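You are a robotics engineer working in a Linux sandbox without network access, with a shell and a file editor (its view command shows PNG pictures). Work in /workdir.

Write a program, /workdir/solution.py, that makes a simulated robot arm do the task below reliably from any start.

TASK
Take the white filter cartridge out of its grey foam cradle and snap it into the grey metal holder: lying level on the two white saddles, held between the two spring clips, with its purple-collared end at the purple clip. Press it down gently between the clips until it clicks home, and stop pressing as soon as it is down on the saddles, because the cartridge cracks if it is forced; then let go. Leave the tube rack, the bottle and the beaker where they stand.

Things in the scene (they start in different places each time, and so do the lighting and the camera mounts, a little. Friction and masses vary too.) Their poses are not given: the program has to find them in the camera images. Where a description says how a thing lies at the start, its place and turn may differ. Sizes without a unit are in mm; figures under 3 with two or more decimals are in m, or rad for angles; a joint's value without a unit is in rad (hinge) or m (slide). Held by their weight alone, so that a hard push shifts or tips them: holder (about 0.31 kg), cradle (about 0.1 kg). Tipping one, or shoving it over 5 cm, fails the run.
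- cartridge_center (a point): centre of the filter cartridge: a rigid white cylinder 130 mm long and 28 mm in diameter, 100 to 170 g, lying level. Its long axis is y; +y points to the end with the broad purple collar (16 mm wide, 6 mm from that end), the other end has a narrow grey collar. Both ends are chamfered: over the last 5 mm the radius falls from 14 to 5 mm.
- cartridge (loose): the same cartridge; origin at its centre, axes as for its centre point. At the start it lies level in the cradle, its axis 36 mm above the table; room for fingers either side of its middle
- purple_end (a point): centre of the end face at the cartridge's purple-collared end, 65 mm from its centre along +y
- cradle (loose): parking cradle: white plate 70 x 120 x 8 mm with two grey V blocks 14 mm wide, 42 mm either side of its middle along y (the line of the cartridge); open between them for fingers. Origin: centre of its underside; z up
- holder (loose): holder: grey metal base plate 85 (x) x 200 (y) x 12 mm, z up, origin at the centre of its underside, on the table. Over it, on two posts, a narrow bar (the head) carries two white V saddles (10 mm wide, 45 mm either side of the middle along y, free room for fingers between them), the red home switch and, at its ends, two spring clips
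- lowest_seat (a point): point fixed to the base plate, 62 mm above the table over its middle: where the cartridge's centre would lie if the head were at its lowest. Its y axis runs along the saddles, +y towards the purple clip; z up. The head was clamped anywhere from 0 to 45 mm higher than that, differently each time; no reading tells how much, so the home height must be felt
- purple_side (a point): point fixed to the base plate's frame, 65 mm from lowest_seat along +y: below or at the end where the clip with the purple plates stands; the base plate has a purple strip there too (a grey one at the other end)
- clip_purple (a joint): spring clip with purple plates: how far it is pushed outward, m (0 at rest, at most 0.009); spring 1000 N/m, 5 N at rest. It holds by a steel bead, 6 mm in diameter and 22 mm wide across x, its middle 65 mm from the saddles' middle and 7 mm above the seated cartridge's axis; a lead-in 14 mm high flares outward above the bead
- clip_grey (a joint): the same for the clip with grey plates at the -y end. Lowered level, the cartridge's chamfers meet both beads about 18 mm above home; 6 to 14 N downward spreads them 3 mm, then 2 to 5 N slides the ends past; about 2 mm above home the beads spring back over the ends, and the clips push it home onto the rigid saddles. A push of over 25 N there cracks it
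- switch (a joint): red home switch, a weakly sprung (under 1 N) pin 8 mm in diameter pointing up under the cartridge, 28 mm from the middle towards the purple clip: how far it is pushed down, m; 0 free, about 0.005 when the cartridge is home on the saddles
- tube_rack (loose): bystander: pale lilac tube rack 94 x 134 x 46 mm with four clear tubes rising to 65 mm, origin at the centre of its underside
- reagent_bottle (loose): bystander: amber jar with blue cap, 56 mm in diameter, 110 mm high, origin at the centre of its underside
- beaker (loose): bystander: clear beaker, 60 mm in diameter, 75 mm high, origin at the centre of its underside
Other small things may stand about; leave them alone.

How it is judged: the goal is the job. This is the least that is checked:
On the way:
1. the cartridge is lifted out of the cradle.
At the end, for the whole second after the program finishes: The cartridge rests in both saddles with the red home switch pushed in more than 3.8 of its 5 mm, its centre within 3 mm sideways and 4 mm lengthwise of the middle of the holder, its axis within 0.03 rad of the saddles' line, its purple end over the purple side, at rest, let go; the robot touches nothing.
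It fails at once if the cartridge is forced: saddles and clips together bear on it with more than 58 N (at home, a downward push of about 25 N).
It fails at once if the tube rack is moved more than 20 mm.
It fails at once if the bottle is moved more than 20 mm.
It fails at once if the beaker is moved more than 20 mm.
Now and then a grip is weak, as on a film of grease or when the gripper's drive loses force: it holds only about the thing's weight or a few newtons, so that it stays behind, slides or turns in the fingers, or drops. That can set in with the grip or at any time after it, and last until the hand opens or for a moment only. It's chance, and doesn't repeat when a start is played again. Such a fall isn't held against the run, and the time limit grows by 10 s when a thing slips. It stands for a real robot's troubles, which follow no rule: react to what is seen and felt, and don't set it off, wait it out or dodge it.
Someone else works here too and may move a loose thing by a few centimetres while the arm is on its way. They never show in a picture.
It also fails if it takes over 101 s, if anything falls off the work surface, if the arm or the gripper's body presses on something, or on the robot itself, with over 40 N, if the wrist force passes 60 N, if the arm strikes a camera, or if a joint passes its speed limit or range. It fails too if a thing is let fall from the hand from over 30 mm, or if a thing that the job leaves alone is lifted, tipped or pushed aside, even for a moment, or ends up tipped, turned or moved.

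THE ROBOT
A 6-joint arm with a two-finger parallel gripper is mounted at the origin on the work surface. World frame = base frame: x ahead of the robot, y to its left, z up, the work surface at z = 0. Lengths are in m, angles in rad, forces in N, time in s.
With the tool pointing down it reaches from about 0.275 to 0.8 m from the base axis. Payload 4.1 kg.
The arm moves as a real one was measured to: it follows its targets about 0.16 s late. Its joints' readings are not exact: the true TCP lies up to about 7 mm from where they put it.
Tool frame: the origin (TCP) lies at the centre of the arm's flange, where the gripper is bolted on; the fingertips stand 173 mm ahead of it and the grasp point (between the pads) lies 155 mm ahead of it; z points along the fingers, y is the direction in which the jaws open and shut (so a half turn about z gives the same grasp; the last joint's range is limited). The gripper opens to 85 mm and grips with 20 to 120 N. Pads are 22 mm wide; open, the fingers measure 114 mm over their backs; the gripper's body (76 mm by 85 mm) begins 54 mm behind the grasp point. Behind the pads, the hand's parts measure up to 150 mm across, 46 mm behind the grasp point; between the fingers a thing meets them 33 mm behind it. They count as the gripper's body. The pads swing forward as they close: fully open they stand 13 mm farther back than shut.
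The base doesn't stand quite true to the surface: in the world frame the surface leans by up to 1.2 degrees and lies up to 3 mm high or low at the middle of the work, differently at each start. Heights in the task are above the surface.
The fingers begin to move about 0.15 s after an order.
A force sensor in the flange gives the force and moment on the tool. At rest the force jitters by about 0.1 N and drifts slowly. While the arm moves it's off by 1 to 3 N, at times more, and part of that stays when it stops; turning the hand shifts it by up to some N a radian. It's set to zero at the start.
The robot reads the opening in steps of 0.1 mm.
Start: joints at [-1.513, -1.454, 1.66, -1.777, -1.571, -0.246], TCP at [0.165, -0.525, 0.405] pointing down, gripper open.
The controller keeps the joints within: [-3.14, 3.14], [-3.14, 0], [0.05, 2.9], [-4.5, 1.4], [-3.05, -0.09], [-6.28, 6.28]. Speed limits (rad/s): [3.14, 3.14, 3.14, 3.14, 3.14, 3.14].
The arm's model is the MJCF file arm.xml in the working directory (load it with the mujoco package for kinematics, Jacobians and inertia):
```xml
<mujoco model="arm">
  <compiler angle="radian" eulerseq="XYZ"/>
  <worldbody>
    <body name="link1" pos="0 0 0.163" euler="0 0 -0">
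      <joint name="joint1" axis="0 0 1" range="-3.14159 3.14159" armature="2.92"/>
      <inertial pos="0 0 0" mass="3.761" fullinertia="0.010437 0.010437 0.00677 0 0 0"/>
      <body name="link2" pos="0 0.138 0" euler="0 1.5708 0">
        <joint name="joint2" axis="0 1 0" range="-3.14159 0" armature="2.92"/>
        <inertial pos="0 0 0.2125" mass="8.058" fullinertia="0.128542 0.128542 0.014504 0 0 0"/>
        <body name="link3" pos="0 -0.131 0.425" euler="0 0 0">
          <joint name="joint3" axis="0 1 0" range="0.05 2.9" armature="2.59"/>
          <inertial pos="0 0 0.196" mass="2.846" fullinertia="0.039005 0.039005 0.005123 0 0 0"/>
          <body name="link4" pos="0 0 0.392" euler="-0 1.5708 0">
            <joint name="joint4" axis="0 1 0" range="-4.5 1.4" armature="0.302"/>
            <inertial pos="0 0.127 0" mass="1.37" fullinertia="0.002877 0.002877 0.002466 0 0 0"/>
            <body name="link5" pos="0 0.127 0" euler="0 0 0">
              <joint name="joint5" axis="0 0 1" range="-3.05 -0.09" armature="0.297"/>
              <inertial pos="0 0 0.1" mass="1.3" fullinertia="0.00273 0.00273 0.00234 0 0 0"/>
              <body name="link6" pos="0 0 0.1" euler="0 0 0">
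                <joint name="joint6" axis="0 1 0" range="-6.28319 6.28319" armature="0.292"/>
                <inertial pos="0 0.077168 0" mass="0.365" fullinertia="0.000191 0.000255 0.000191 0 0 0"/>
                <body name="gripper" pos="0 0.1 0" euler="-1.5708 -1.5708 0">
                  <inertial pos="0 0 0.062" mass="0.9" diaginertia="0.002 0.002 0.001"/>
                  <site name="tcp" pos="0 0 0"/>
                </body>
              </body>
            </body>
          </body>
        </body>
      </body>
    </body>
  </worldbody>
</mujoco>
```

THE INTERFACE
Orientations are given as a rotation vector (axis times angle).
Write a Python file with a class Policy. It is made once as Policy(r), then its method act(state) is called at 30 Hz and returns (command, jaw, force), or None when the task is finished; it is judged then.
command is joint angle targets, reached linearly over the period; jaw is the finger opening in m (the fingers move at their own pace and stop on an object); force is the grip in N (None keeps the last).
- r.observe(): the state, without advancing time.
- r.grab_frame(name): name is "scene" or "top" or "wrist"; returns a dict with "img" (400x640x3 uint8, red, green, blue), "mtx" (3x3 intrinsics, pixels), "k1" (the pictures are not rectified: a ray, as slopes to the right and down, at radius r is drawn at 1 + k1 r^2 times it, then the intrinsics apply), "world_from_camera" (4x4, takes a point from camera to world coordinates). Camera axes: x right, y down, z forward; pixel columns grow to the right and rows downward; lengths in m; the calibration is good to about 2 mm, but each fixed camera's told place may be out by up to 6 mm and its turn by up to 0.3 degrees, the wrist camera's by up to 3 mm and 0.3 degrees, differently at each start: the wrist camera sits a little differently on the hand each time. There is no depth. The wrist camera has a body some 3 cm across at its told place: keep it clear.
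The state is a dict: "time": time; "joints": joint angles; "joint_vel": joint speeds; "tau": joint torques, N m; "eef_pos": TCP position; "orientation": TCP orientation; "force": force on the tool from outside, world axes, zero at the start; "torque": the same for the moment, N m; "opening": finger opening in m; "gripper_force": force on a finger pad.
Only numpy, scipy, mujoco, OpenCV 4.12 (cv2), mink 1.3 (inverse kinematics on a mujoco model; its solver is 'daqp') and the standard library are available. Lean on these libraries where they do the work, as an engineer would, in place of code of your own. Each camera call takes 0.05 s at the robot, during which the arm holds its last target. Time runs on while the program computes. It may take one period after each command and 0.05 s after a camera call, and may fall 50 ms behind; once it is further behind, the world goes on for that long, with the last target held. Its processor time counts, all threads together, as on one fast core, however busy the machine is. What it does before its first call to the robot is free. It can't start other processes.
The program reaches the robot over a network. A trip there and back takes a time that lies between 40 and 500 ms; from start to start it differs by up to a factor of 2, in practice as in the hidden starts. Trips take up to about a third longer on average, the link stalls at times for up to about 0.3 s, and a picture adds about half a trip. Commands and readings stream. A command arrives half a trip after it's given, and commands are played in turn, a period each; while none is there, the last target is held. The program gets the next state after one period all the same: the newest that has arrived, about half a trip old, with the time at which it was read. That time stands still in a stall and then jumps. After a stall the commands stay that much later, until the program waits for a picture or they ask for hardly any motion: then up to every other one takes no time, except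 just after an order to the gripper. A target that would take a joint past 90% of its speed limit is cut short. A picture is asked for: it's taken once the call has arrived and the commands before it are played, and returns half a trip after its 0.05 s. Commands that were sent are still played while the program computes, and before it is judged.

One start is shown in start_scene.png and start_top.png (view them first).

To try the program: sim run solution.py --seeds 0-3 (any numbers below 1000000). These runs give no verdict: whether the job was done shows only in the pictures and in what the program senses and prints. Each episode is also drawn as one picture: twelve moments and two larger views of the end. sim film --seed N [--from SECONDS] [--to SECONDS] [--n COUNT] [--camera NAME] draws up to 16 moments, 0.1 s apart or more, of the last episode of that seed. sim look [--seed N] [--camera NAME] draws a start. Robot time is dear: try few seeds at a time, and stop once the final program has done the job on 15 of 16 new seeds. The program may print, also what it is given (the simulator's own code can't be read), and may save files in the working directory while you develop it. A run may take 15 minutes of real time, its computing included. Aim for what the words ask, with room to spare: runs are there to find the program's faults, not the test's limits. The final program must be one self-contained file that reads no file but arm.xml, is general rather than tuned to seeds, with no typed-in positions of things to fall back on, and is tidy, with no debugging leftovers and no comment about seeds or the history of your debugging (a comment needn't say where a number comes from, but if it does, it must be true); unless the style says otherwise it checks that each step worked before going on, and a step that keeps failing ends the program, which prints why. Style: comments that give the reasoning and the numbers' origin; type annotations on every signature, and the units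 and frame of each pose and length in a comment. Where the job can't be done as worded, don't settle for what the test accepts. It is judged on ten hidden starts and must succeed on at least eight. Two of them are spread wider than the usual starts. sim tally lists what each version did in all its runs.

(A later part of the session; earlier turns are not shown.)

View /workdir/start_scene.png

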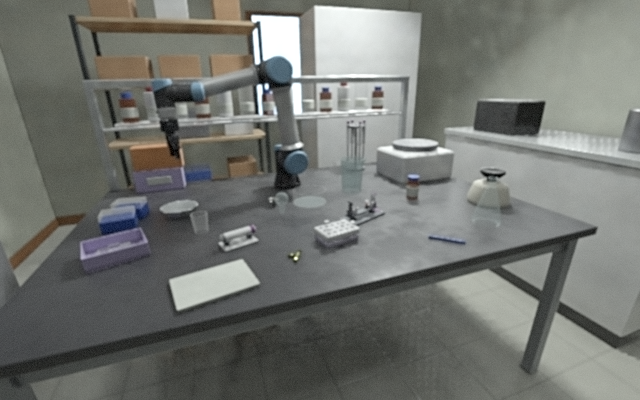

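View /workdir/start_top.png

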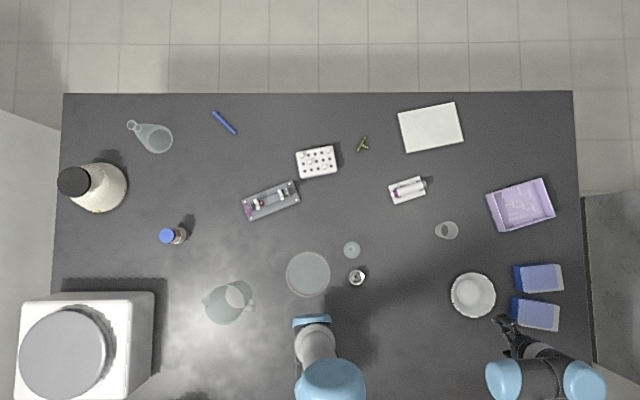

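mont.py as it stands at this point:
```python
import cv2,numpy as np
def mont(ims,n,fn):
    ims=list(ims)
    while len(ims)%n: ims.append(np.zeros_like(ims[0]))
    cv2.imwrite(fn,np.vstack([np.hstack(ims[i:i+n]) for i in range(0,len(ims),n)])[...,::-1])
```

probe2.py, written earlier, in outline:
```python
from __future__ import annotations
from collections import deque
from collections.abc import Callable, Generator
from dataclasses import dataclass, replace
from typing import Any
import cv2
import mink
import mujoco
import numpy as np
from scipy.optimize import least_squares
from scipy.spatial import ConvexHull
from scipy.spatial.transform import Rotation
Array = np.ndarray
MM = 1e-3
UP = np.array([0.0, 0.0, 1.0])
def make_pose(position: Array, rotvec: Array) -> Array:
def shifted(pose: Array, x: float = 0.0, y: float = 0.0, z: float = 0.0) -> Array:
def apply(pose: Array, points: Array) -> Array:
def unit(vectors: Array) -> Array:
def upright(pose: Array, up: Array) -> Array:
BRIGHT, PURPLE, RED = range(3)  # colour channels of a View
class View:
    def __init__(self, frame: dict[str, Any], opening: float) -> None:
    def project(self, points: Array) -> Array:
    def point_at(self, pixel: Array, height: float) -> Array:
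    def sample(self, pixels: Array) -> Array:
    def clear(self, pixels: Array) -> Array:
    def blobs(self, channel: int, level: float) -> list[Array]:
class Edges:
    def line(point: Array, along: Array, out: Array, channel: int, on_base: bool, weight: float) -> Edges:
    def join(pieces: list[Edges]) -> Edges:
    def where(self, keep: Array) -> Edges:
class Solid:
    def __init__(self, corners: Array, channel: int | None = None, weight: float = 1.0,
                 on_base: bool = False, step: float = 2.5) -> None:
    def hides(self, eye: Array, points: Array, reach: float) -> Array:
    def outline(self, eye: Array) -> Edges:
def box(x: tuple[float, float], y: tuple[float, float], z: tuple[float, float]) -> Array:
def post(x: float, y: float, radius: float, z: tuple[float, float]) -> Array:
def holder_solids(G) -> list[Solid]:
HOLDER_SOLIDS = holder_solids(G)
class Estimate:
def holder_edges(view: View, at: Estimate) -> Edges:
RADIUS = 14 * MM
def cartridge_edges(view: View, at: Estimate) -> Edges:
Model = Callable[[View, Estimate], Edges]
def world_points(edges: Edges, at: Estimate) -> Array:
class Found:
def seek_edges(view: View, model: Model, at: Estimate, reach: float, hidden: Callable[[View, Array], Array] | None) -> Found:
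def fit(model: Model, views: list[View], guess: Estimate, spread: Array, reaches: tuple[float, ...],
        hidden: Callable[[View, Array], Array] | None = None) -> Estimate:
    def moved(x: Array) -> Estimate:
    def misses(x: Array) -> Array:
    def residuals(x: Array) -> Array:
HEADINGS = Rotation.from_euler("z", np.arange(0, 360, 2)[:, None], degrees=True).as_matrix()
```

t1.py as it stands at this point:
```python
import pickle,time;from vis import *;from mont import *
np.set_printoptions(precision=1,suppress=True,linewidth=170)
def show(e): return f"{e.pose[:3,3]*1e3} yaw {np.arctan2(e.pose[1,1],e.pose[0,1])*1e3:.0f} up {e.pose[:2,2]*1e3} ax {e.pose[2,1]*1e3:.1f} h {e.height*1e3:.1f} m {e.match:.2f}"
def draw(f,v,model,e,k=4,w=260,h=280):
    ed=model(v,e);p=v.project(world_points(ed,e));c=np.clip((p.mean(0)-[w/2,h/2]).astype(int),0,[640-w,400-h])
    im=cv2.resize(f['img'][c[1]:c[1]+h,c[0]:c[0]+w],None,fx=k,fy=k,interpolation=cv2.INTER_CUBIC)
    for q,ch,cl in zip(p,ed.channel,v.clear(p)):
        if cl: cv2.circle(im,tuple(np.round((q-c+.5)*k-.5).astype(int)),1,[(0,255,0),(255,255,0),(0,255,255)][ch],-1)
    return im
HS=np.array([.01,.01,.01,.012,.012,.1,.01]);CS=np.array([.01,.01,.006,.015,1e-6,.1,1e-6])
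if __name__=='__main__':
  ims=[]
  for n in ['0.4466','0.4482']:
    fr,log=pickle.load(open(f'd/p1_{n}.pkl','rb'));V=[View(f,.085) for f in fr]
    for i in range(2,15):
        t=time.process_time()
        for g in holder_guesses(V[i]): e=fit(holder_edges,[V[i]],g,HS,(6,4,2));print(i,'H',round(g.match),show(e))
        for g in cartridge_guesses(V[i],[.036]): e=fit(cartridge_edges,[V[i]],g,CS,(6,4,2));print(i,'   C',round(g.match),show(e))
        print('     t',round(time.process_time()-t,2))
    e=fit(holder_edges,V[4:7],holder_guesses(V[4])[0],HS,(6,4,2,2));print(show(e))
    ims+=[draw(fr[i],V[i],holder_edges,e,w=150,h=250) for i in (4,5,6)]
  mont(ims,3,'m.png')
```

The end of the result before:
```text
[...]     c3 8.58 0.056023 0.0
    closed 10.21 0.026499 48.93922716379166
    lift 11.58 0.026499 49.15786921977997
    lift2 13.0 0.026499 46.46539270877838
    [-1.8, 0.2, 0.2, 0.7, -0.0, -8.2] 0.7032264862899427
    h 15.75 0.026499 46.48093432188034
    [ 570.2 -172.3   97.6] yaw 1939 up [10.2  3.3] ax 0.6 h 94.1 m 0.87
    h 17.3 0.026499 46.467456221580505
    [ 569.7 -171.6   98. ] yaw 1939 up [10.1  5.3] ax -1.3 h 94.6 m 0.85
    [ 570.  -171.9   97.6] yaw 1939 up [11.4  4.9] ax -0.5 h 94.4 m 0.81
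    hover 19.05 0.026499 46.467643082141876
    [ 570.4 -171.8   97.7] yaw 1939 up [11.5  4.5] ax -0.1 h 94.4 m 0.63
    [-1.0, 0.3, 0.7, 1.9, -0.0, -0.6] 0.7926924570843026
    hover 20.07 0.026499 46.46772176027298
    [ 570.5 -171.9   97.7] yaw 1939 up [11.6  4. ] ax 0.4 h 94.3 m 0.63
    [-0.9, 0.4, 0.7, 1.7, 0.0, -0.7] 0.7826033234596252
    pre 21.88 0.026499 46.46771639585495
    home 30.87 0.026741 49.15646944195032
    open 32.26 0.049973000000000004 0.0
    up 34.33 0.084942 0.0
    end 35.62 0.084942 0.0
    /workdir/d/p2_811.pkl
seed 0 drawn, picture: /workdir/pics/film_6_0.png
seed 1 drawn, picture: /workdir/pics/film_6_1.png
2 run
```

```bash
cd /workdir; cat > plot.py <<'E'
import numpy as np,cv2
def plot(x,ys,W=900,H=420,ylim=None,title=''):
    im=np.full((H,W,3),255,np.uint8);x=np.array(x);lo,hi=ylim or (min(map(np.min,ys)),max(map(np.max,ys)))
    X=lambda v:(40+(v-x.min())/(np.ptp(x)+1e-9)*(W-50));Y=lambda v:(H-20-(v-lo)/(hi-lo+1e-9)*(H-30))
    def ticks(a,b):
        s=10**np.floor(np.log10((b-a)/10+1e-9));s*=[k for k in(1,2,5,10,20) if (b-a)/s/k<16][0];return np.arange(np.ceil(a/s)*s,b,s)
    for v in ticks(lo,hi): cv2.line(im,(40,int(Y(v))),(W,int(Y(v))),(220,)*3);cv2.putText(im,f'{v:.3g}',(0,int(Y(v))+4),0,.4,(0,0,0))
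    for v in ticks(x.min(),x.max()): cv2.line(im,(int(X(v)),0),(int(X(v)),H-20),(220,)*3);cv2.putText(im,f'{v:.3g}',(int(X(v))-8,H-5),0,.4,(0,0,0))
    for y,c in zip(ys,[(220,0,0),(0,160,0),(0,0,220),(0,0,0),(200,0,200),(0,180,180)]): cv2.polylines(im,[np.c_[X(x),Y(np.array(y))].astype(np.int32)],False,c,1,cv2.LINE_AA)
    cv2.putText(im,title,(50,15),0,.5,(0,0,0));return im
E
cat > pf.py <<'E'
import pickle,sys;from plot import *;from mont import *
ims=[]
for n in sys.argv[1:]:
    fr,log,home=pickle.load(open(f'd/{n}.pkl','rb'));L=[l for l in log if l[2] in('press','open')]
    t=[l[0]['time'] for l in L];F=np.array([l[0]['force'] for l in L]);F=(F-F[:5].mean(0))@home[:3,:3];M=np.array([l[0]['torque'] for l in L]);M=(M-M[:5].mean(0))@home[:3,:3]
    z=[((l[0]['eef_pos']-home[:3,3])@home[:3,2]-.155)*1e3 for l in L];zc=[(l[1][:3,3]-home[:3,3])@home[:3,2]*1e3 for l in L]
    ims+=[plot(t,[*F.T,z,zc],title=n),plot(-np.array(z),[*F.T,M[:,0]*10,M[:,1]*10])]
mont(ims,2,'m2.png')
E
python pf.py p2_781 p2_811; python -c "
import pickle;from mont import *
a=pickle.load(open('d/p2_781.pkl','rb'))[0];b=pickle.load(open('d/p2_811.pkl','rb'))[0]
mont([a[i]['img'] for i in (1,3,6,10,12,14)]+[b[i]['img'] for i in (3,4,6,7,10,11,12,14,15)],3,'m.png')"
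```

View /workdir/m.png

View /workdir/m2.png

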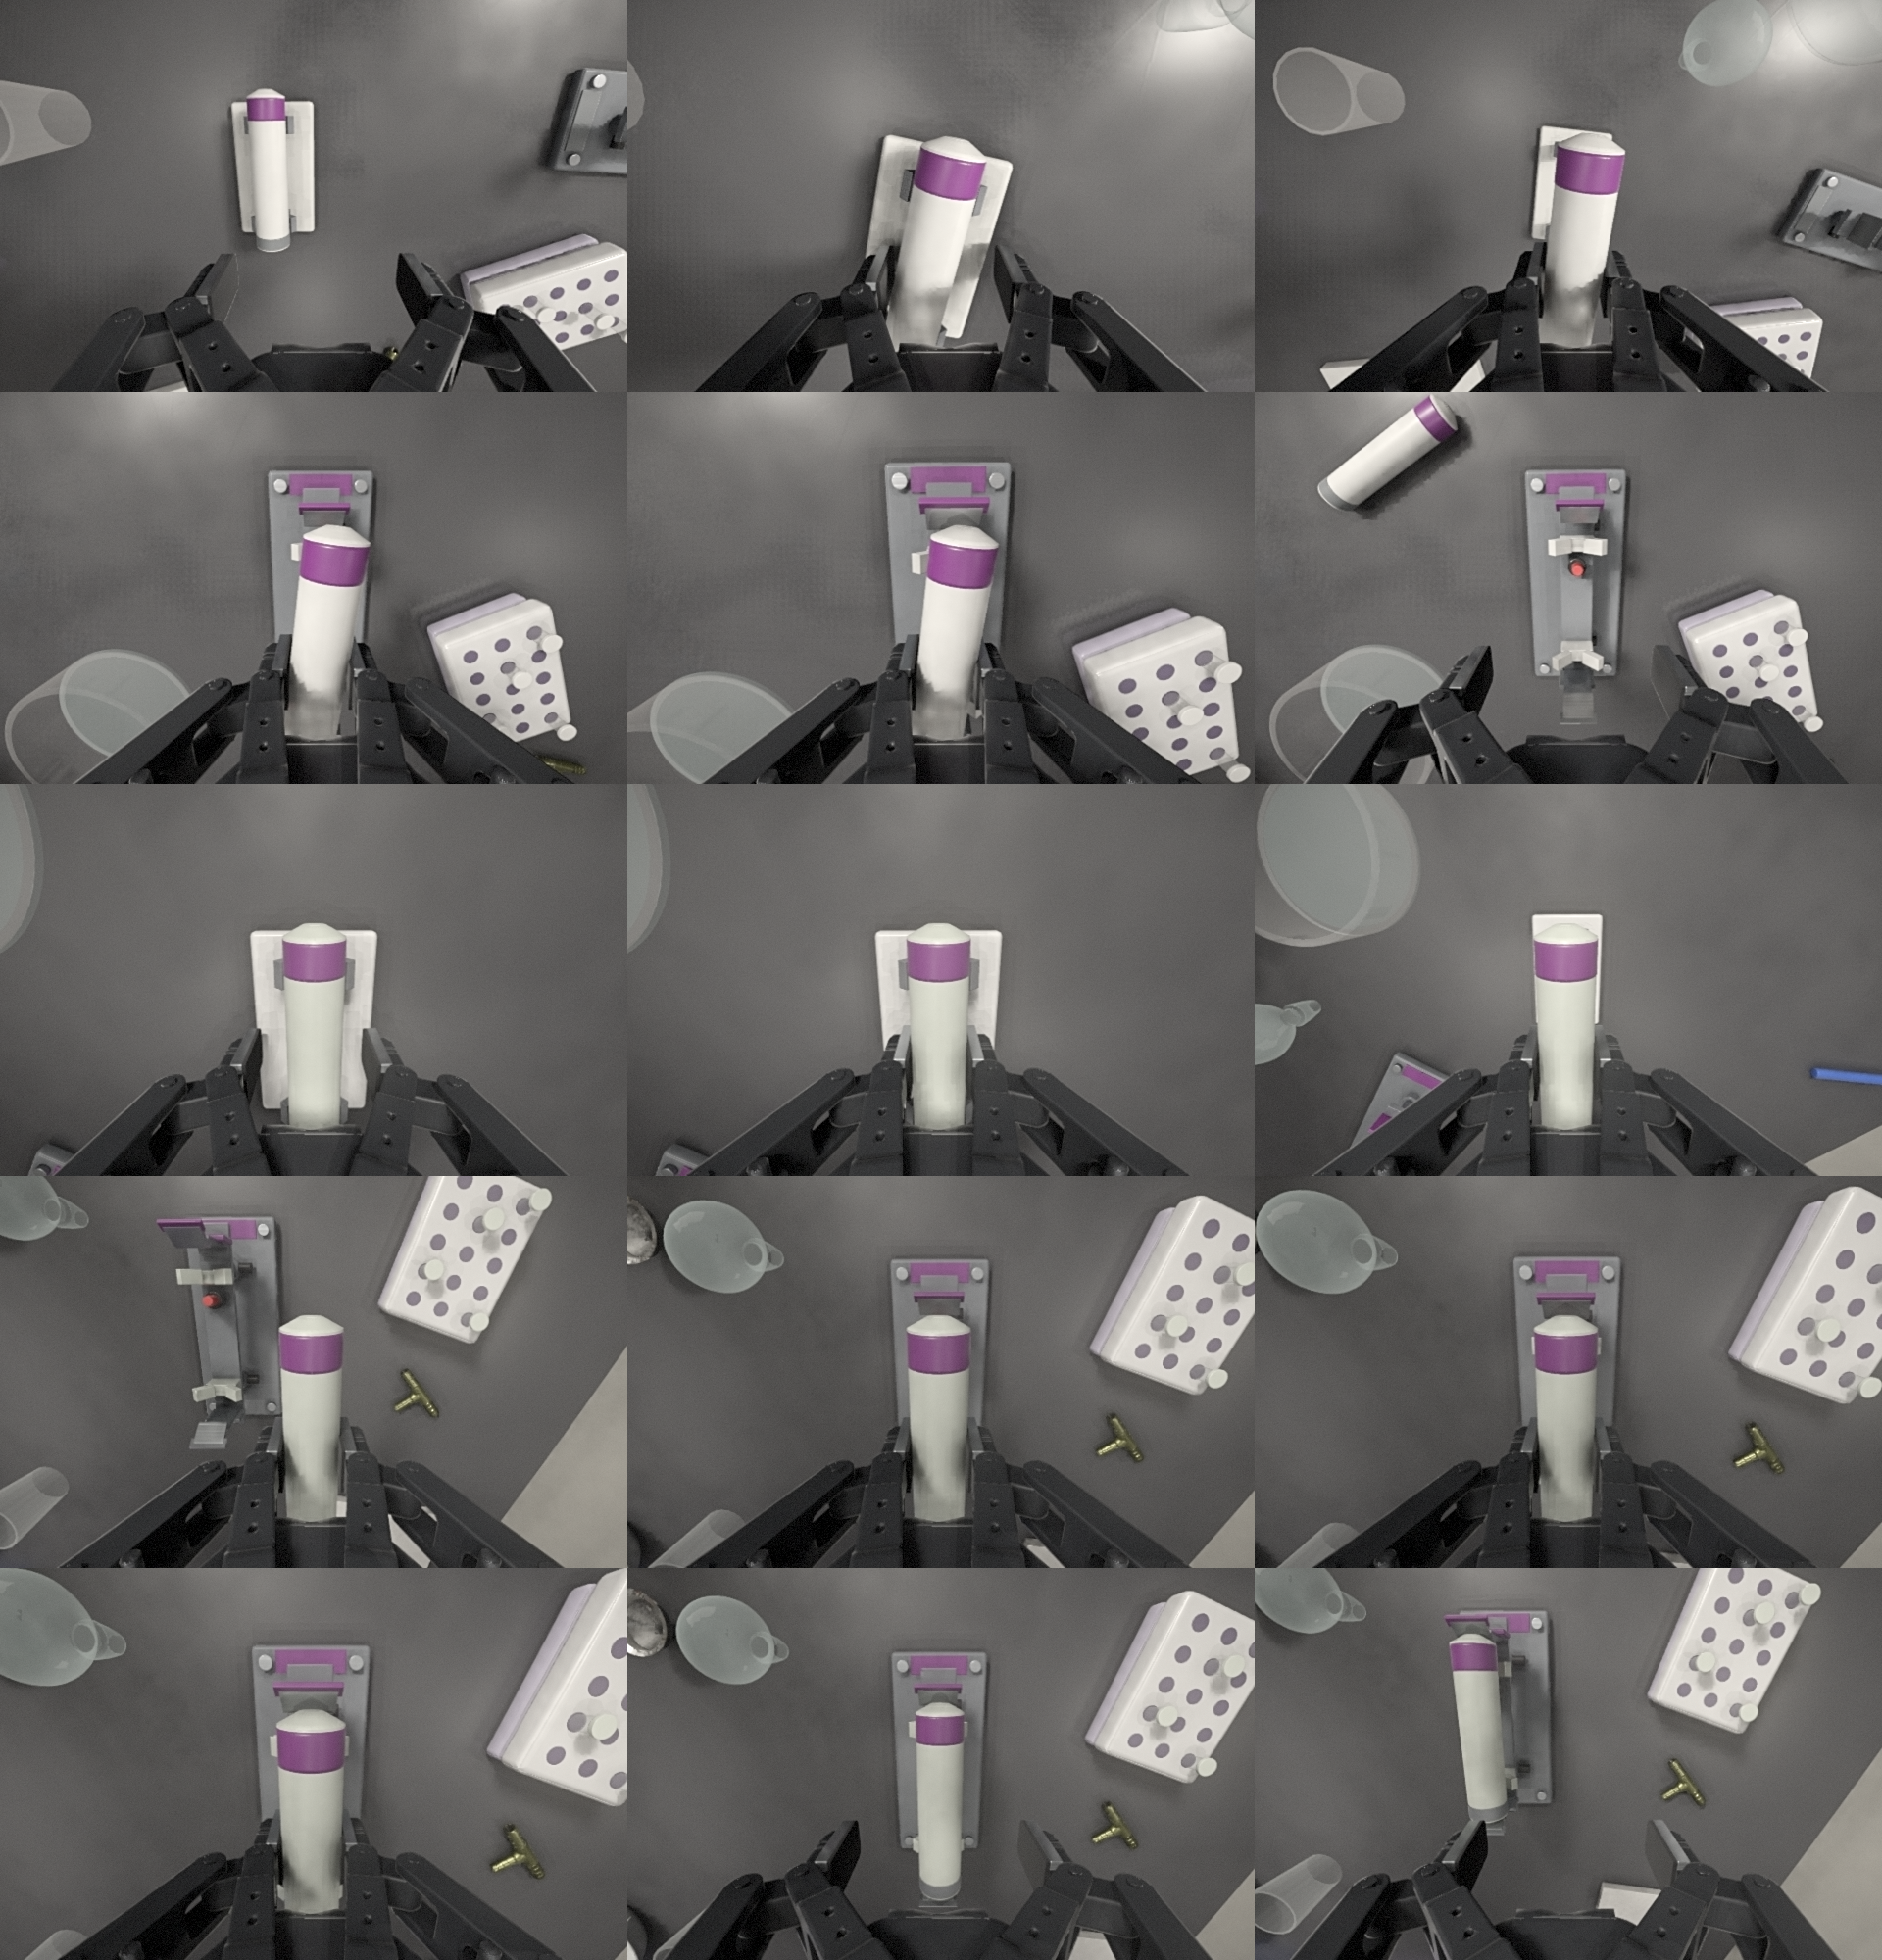

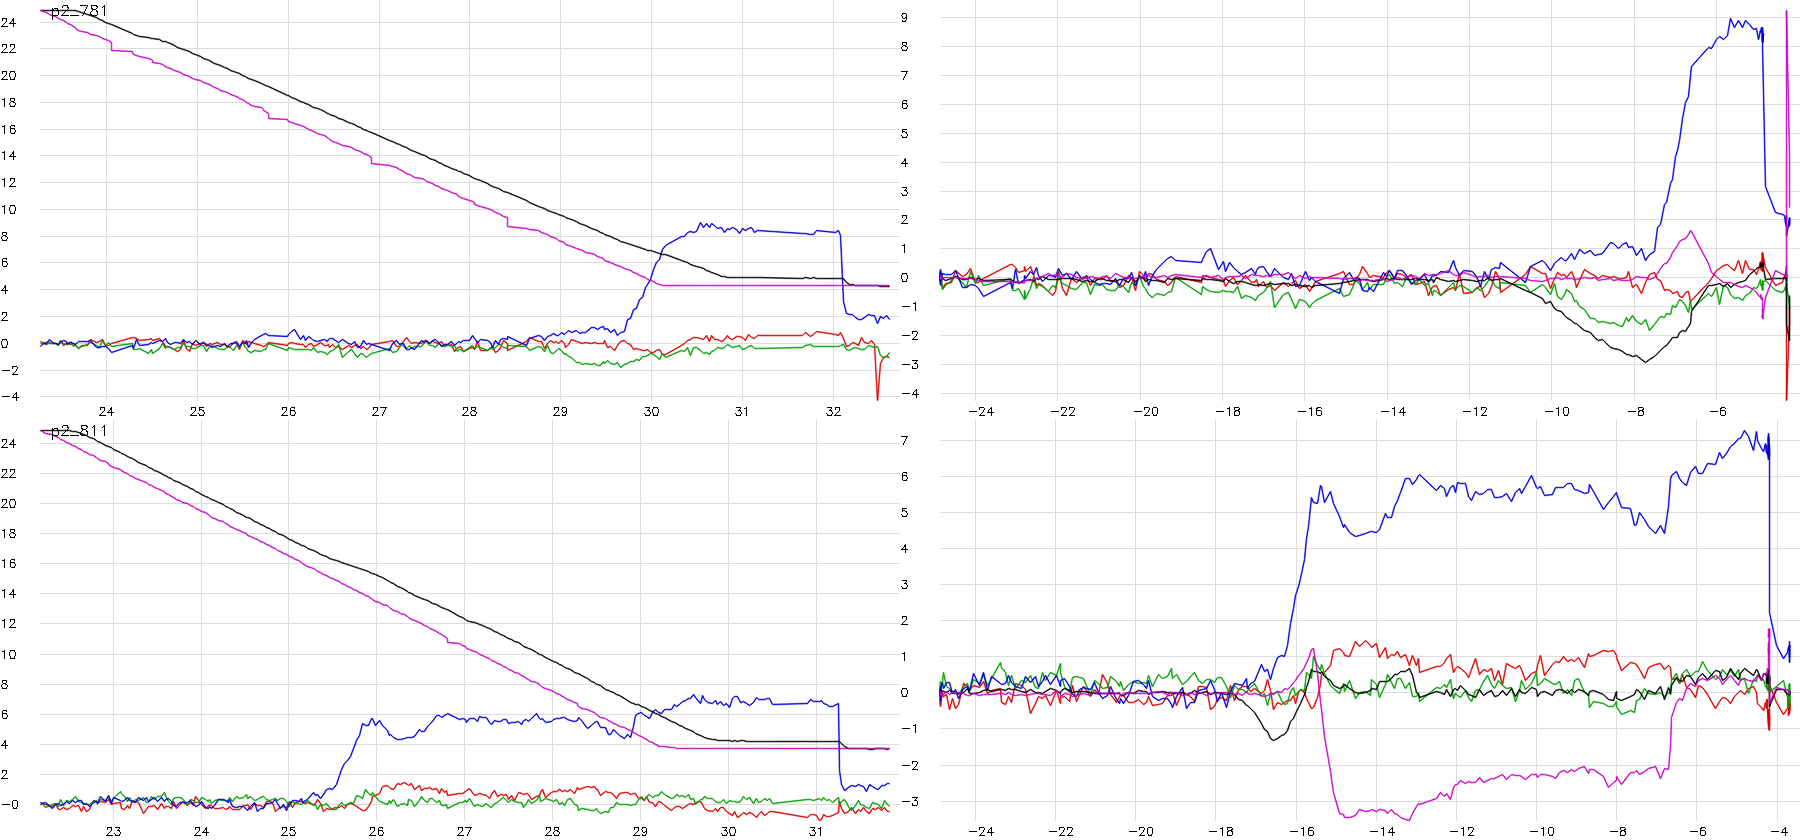

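```bash
cd /workdir; cat > t2.py <<'E'
import pickle;from probe2 import *;from t1 import draw;from mont import *;from plot import *
fr,log,home=pickle.load(open('d/p2_811.pkl','rb'));V=[View(f,f['st']['opening']) for f in fr]
for i in range(3,16):
    b=max((fit(cartridge_edges,[V[i]],Estimate(shifted(fr[i]['hand'] if i<14 else home,z=z)),np.array([.003,.003,.01,.1,1e-6,.05,1e-6]),(10,6,3,2)) for z in(0,.01,.018)),key=lambda e:e.match)
    print(fr[i]['tag'],rel(fr[i]['hand'],b.pose),rel(home,b.pose),round(b.match,2))
ims=[]
for n in ['781','811']:
    fr,log,home=pickle.load(open(f'd/p2_{n}.pkl','rb'));L=log[200:]
    t=[l[0]['time'] for l in L];ims+=[plot(t,[[l[0]['gripper_force'] for l in L],[l[0]['opening']*1e3 for l in L],[l[0]['force'][2]*3 for l in L]],W=1500,ylim=(-10,60))]
mont(ims,1,'m2.png')
E
python t2.py; sim film --seed 1 --from 24 --to 34 --n 8 --camera wrist
```

View /workdir/m2.png

View /workdir/pics/film_6_1.png

```text
c3 [0.5, 0.0, 0.3, 0.3, 0.0, 0.5] [78.6, 292.9, -59.1, -5.7, -12.4, 565.2] 0.53
closed [-0.8, -0.1, 0.6, -6.5, -0.0, 1.8] [77.6, 292.1, -58.8, -12.3, -14.3, 566.4] 0.73
lift [-0.9, -0.2, 0.6, -18.6, 0.0, 0.3] [77.0, 292.1, -18.8, -24.1, -17.8, 564.8] 0.61
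lift2 [-2.1, 0.2, -0.1, 1.0, -0.0, -14.8] [74.6, 292.0, 70.5, -4.9, -12.3, 549.9] 0.74
h [-1.0, 0.5, 0.8, 4.4, 0.0, -0.9] [75.1, -39.9, 76.5, 9.4, -5.2, -0.2] 0.81
h [-0.5, 0.3, 1.1, 0.1, -0.0, -1.9] [-77.0, -44.7, 76.6, 0.2, -1.6, -1.7] 0.8
hover [-1.0, 0.3, 1.0, -3.6, 0.0, -1.0] [-2.4, 0.8, 46.7, -4.5, 0.1, -1.1] 0.8
hover [-1.0, 0.4, 0.8, 1.6, -0.0, -1.2] [-0.9, 0.5, 45.8, 1.2, 0.0, -1.3] 0.78
pre [-1.0, 0.3, 0.8, -1.5, 0.0, -0.8] [-1.0, 0.3, 25.8, -1.5, 0.0, -0.8] 0.82
home [-0.7, -0.1, 10.6, -5.2, 0.0, 0.3] [-0.7, -0.1, 14.3, -5.2, 0.0, 0.3] 0.83
open [-0.8, -0.7, 13.6, -25.0, -0.0, -0.3] [-0.8, -0.7, 17.3, -25.0, -0.0, -0.3] 0.73
up [-0.5, -0.7, -37.5, -14.2, 0.0, -0.8] [-0.5, -0.7, 16.2, -14.2, 0.0, -0.8] 0.84
end [-61.7, 40.0, -68.0, 1.6, 0.0, -4.8] [-1.7, -0.0, 15.7, 1.6, 0.0, -4.8] 0.86
picture: /workdir/pics/part_0_1.png
```

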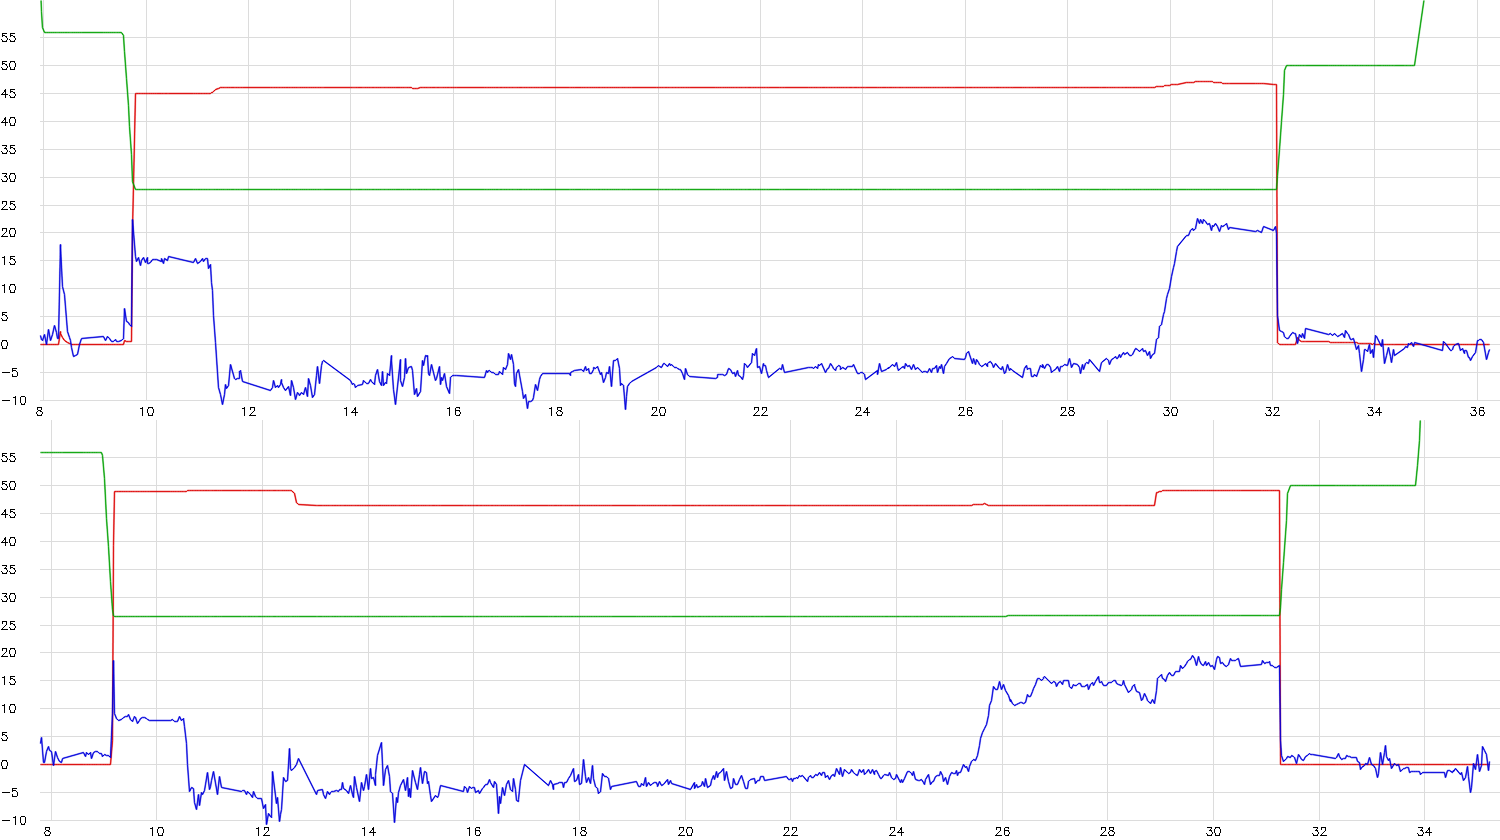

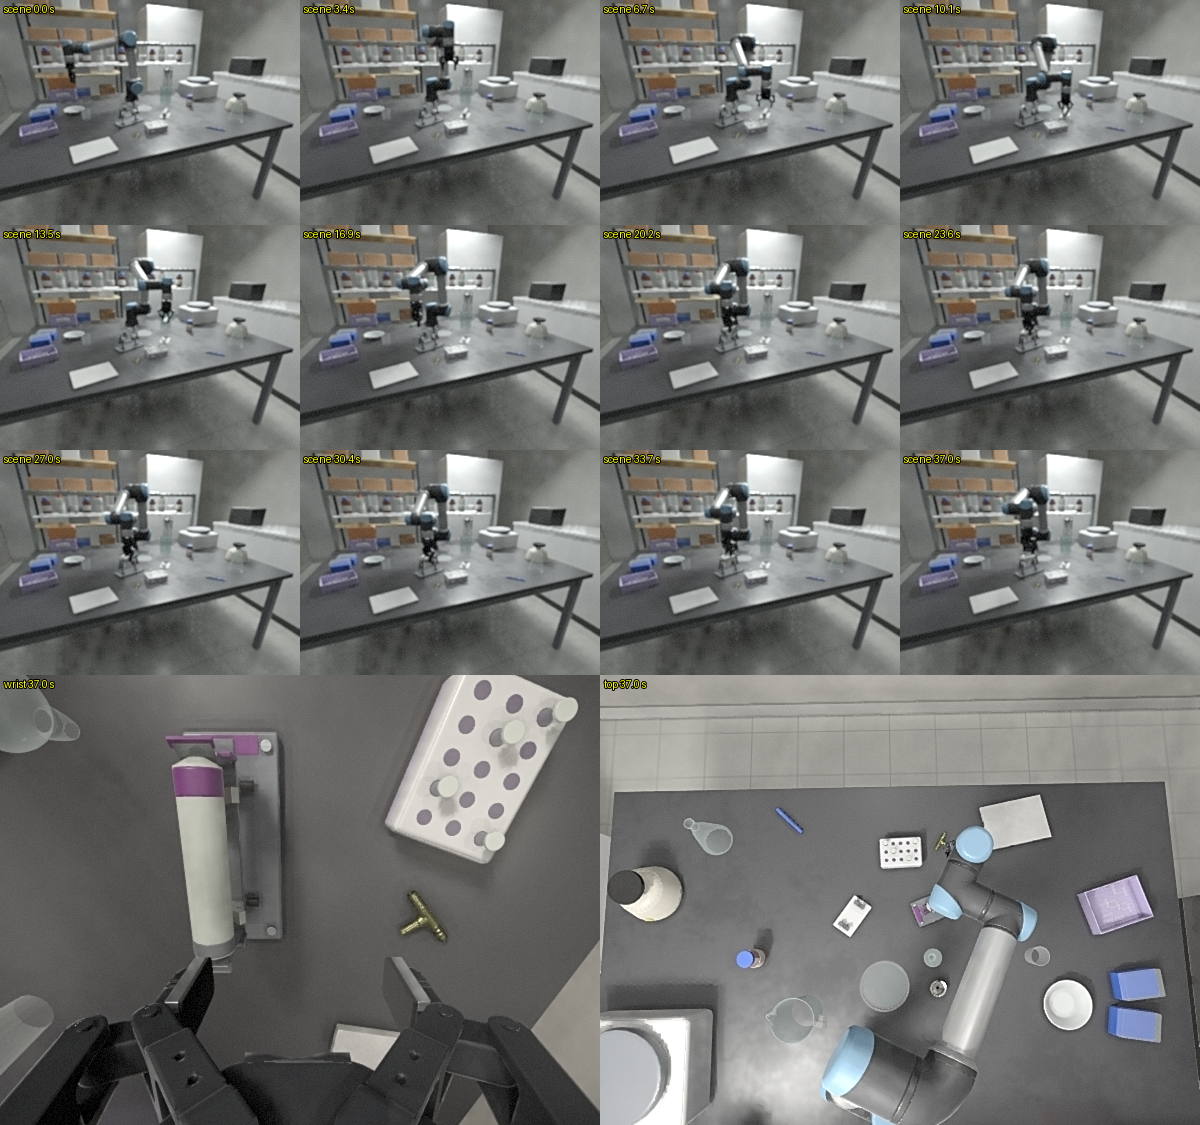

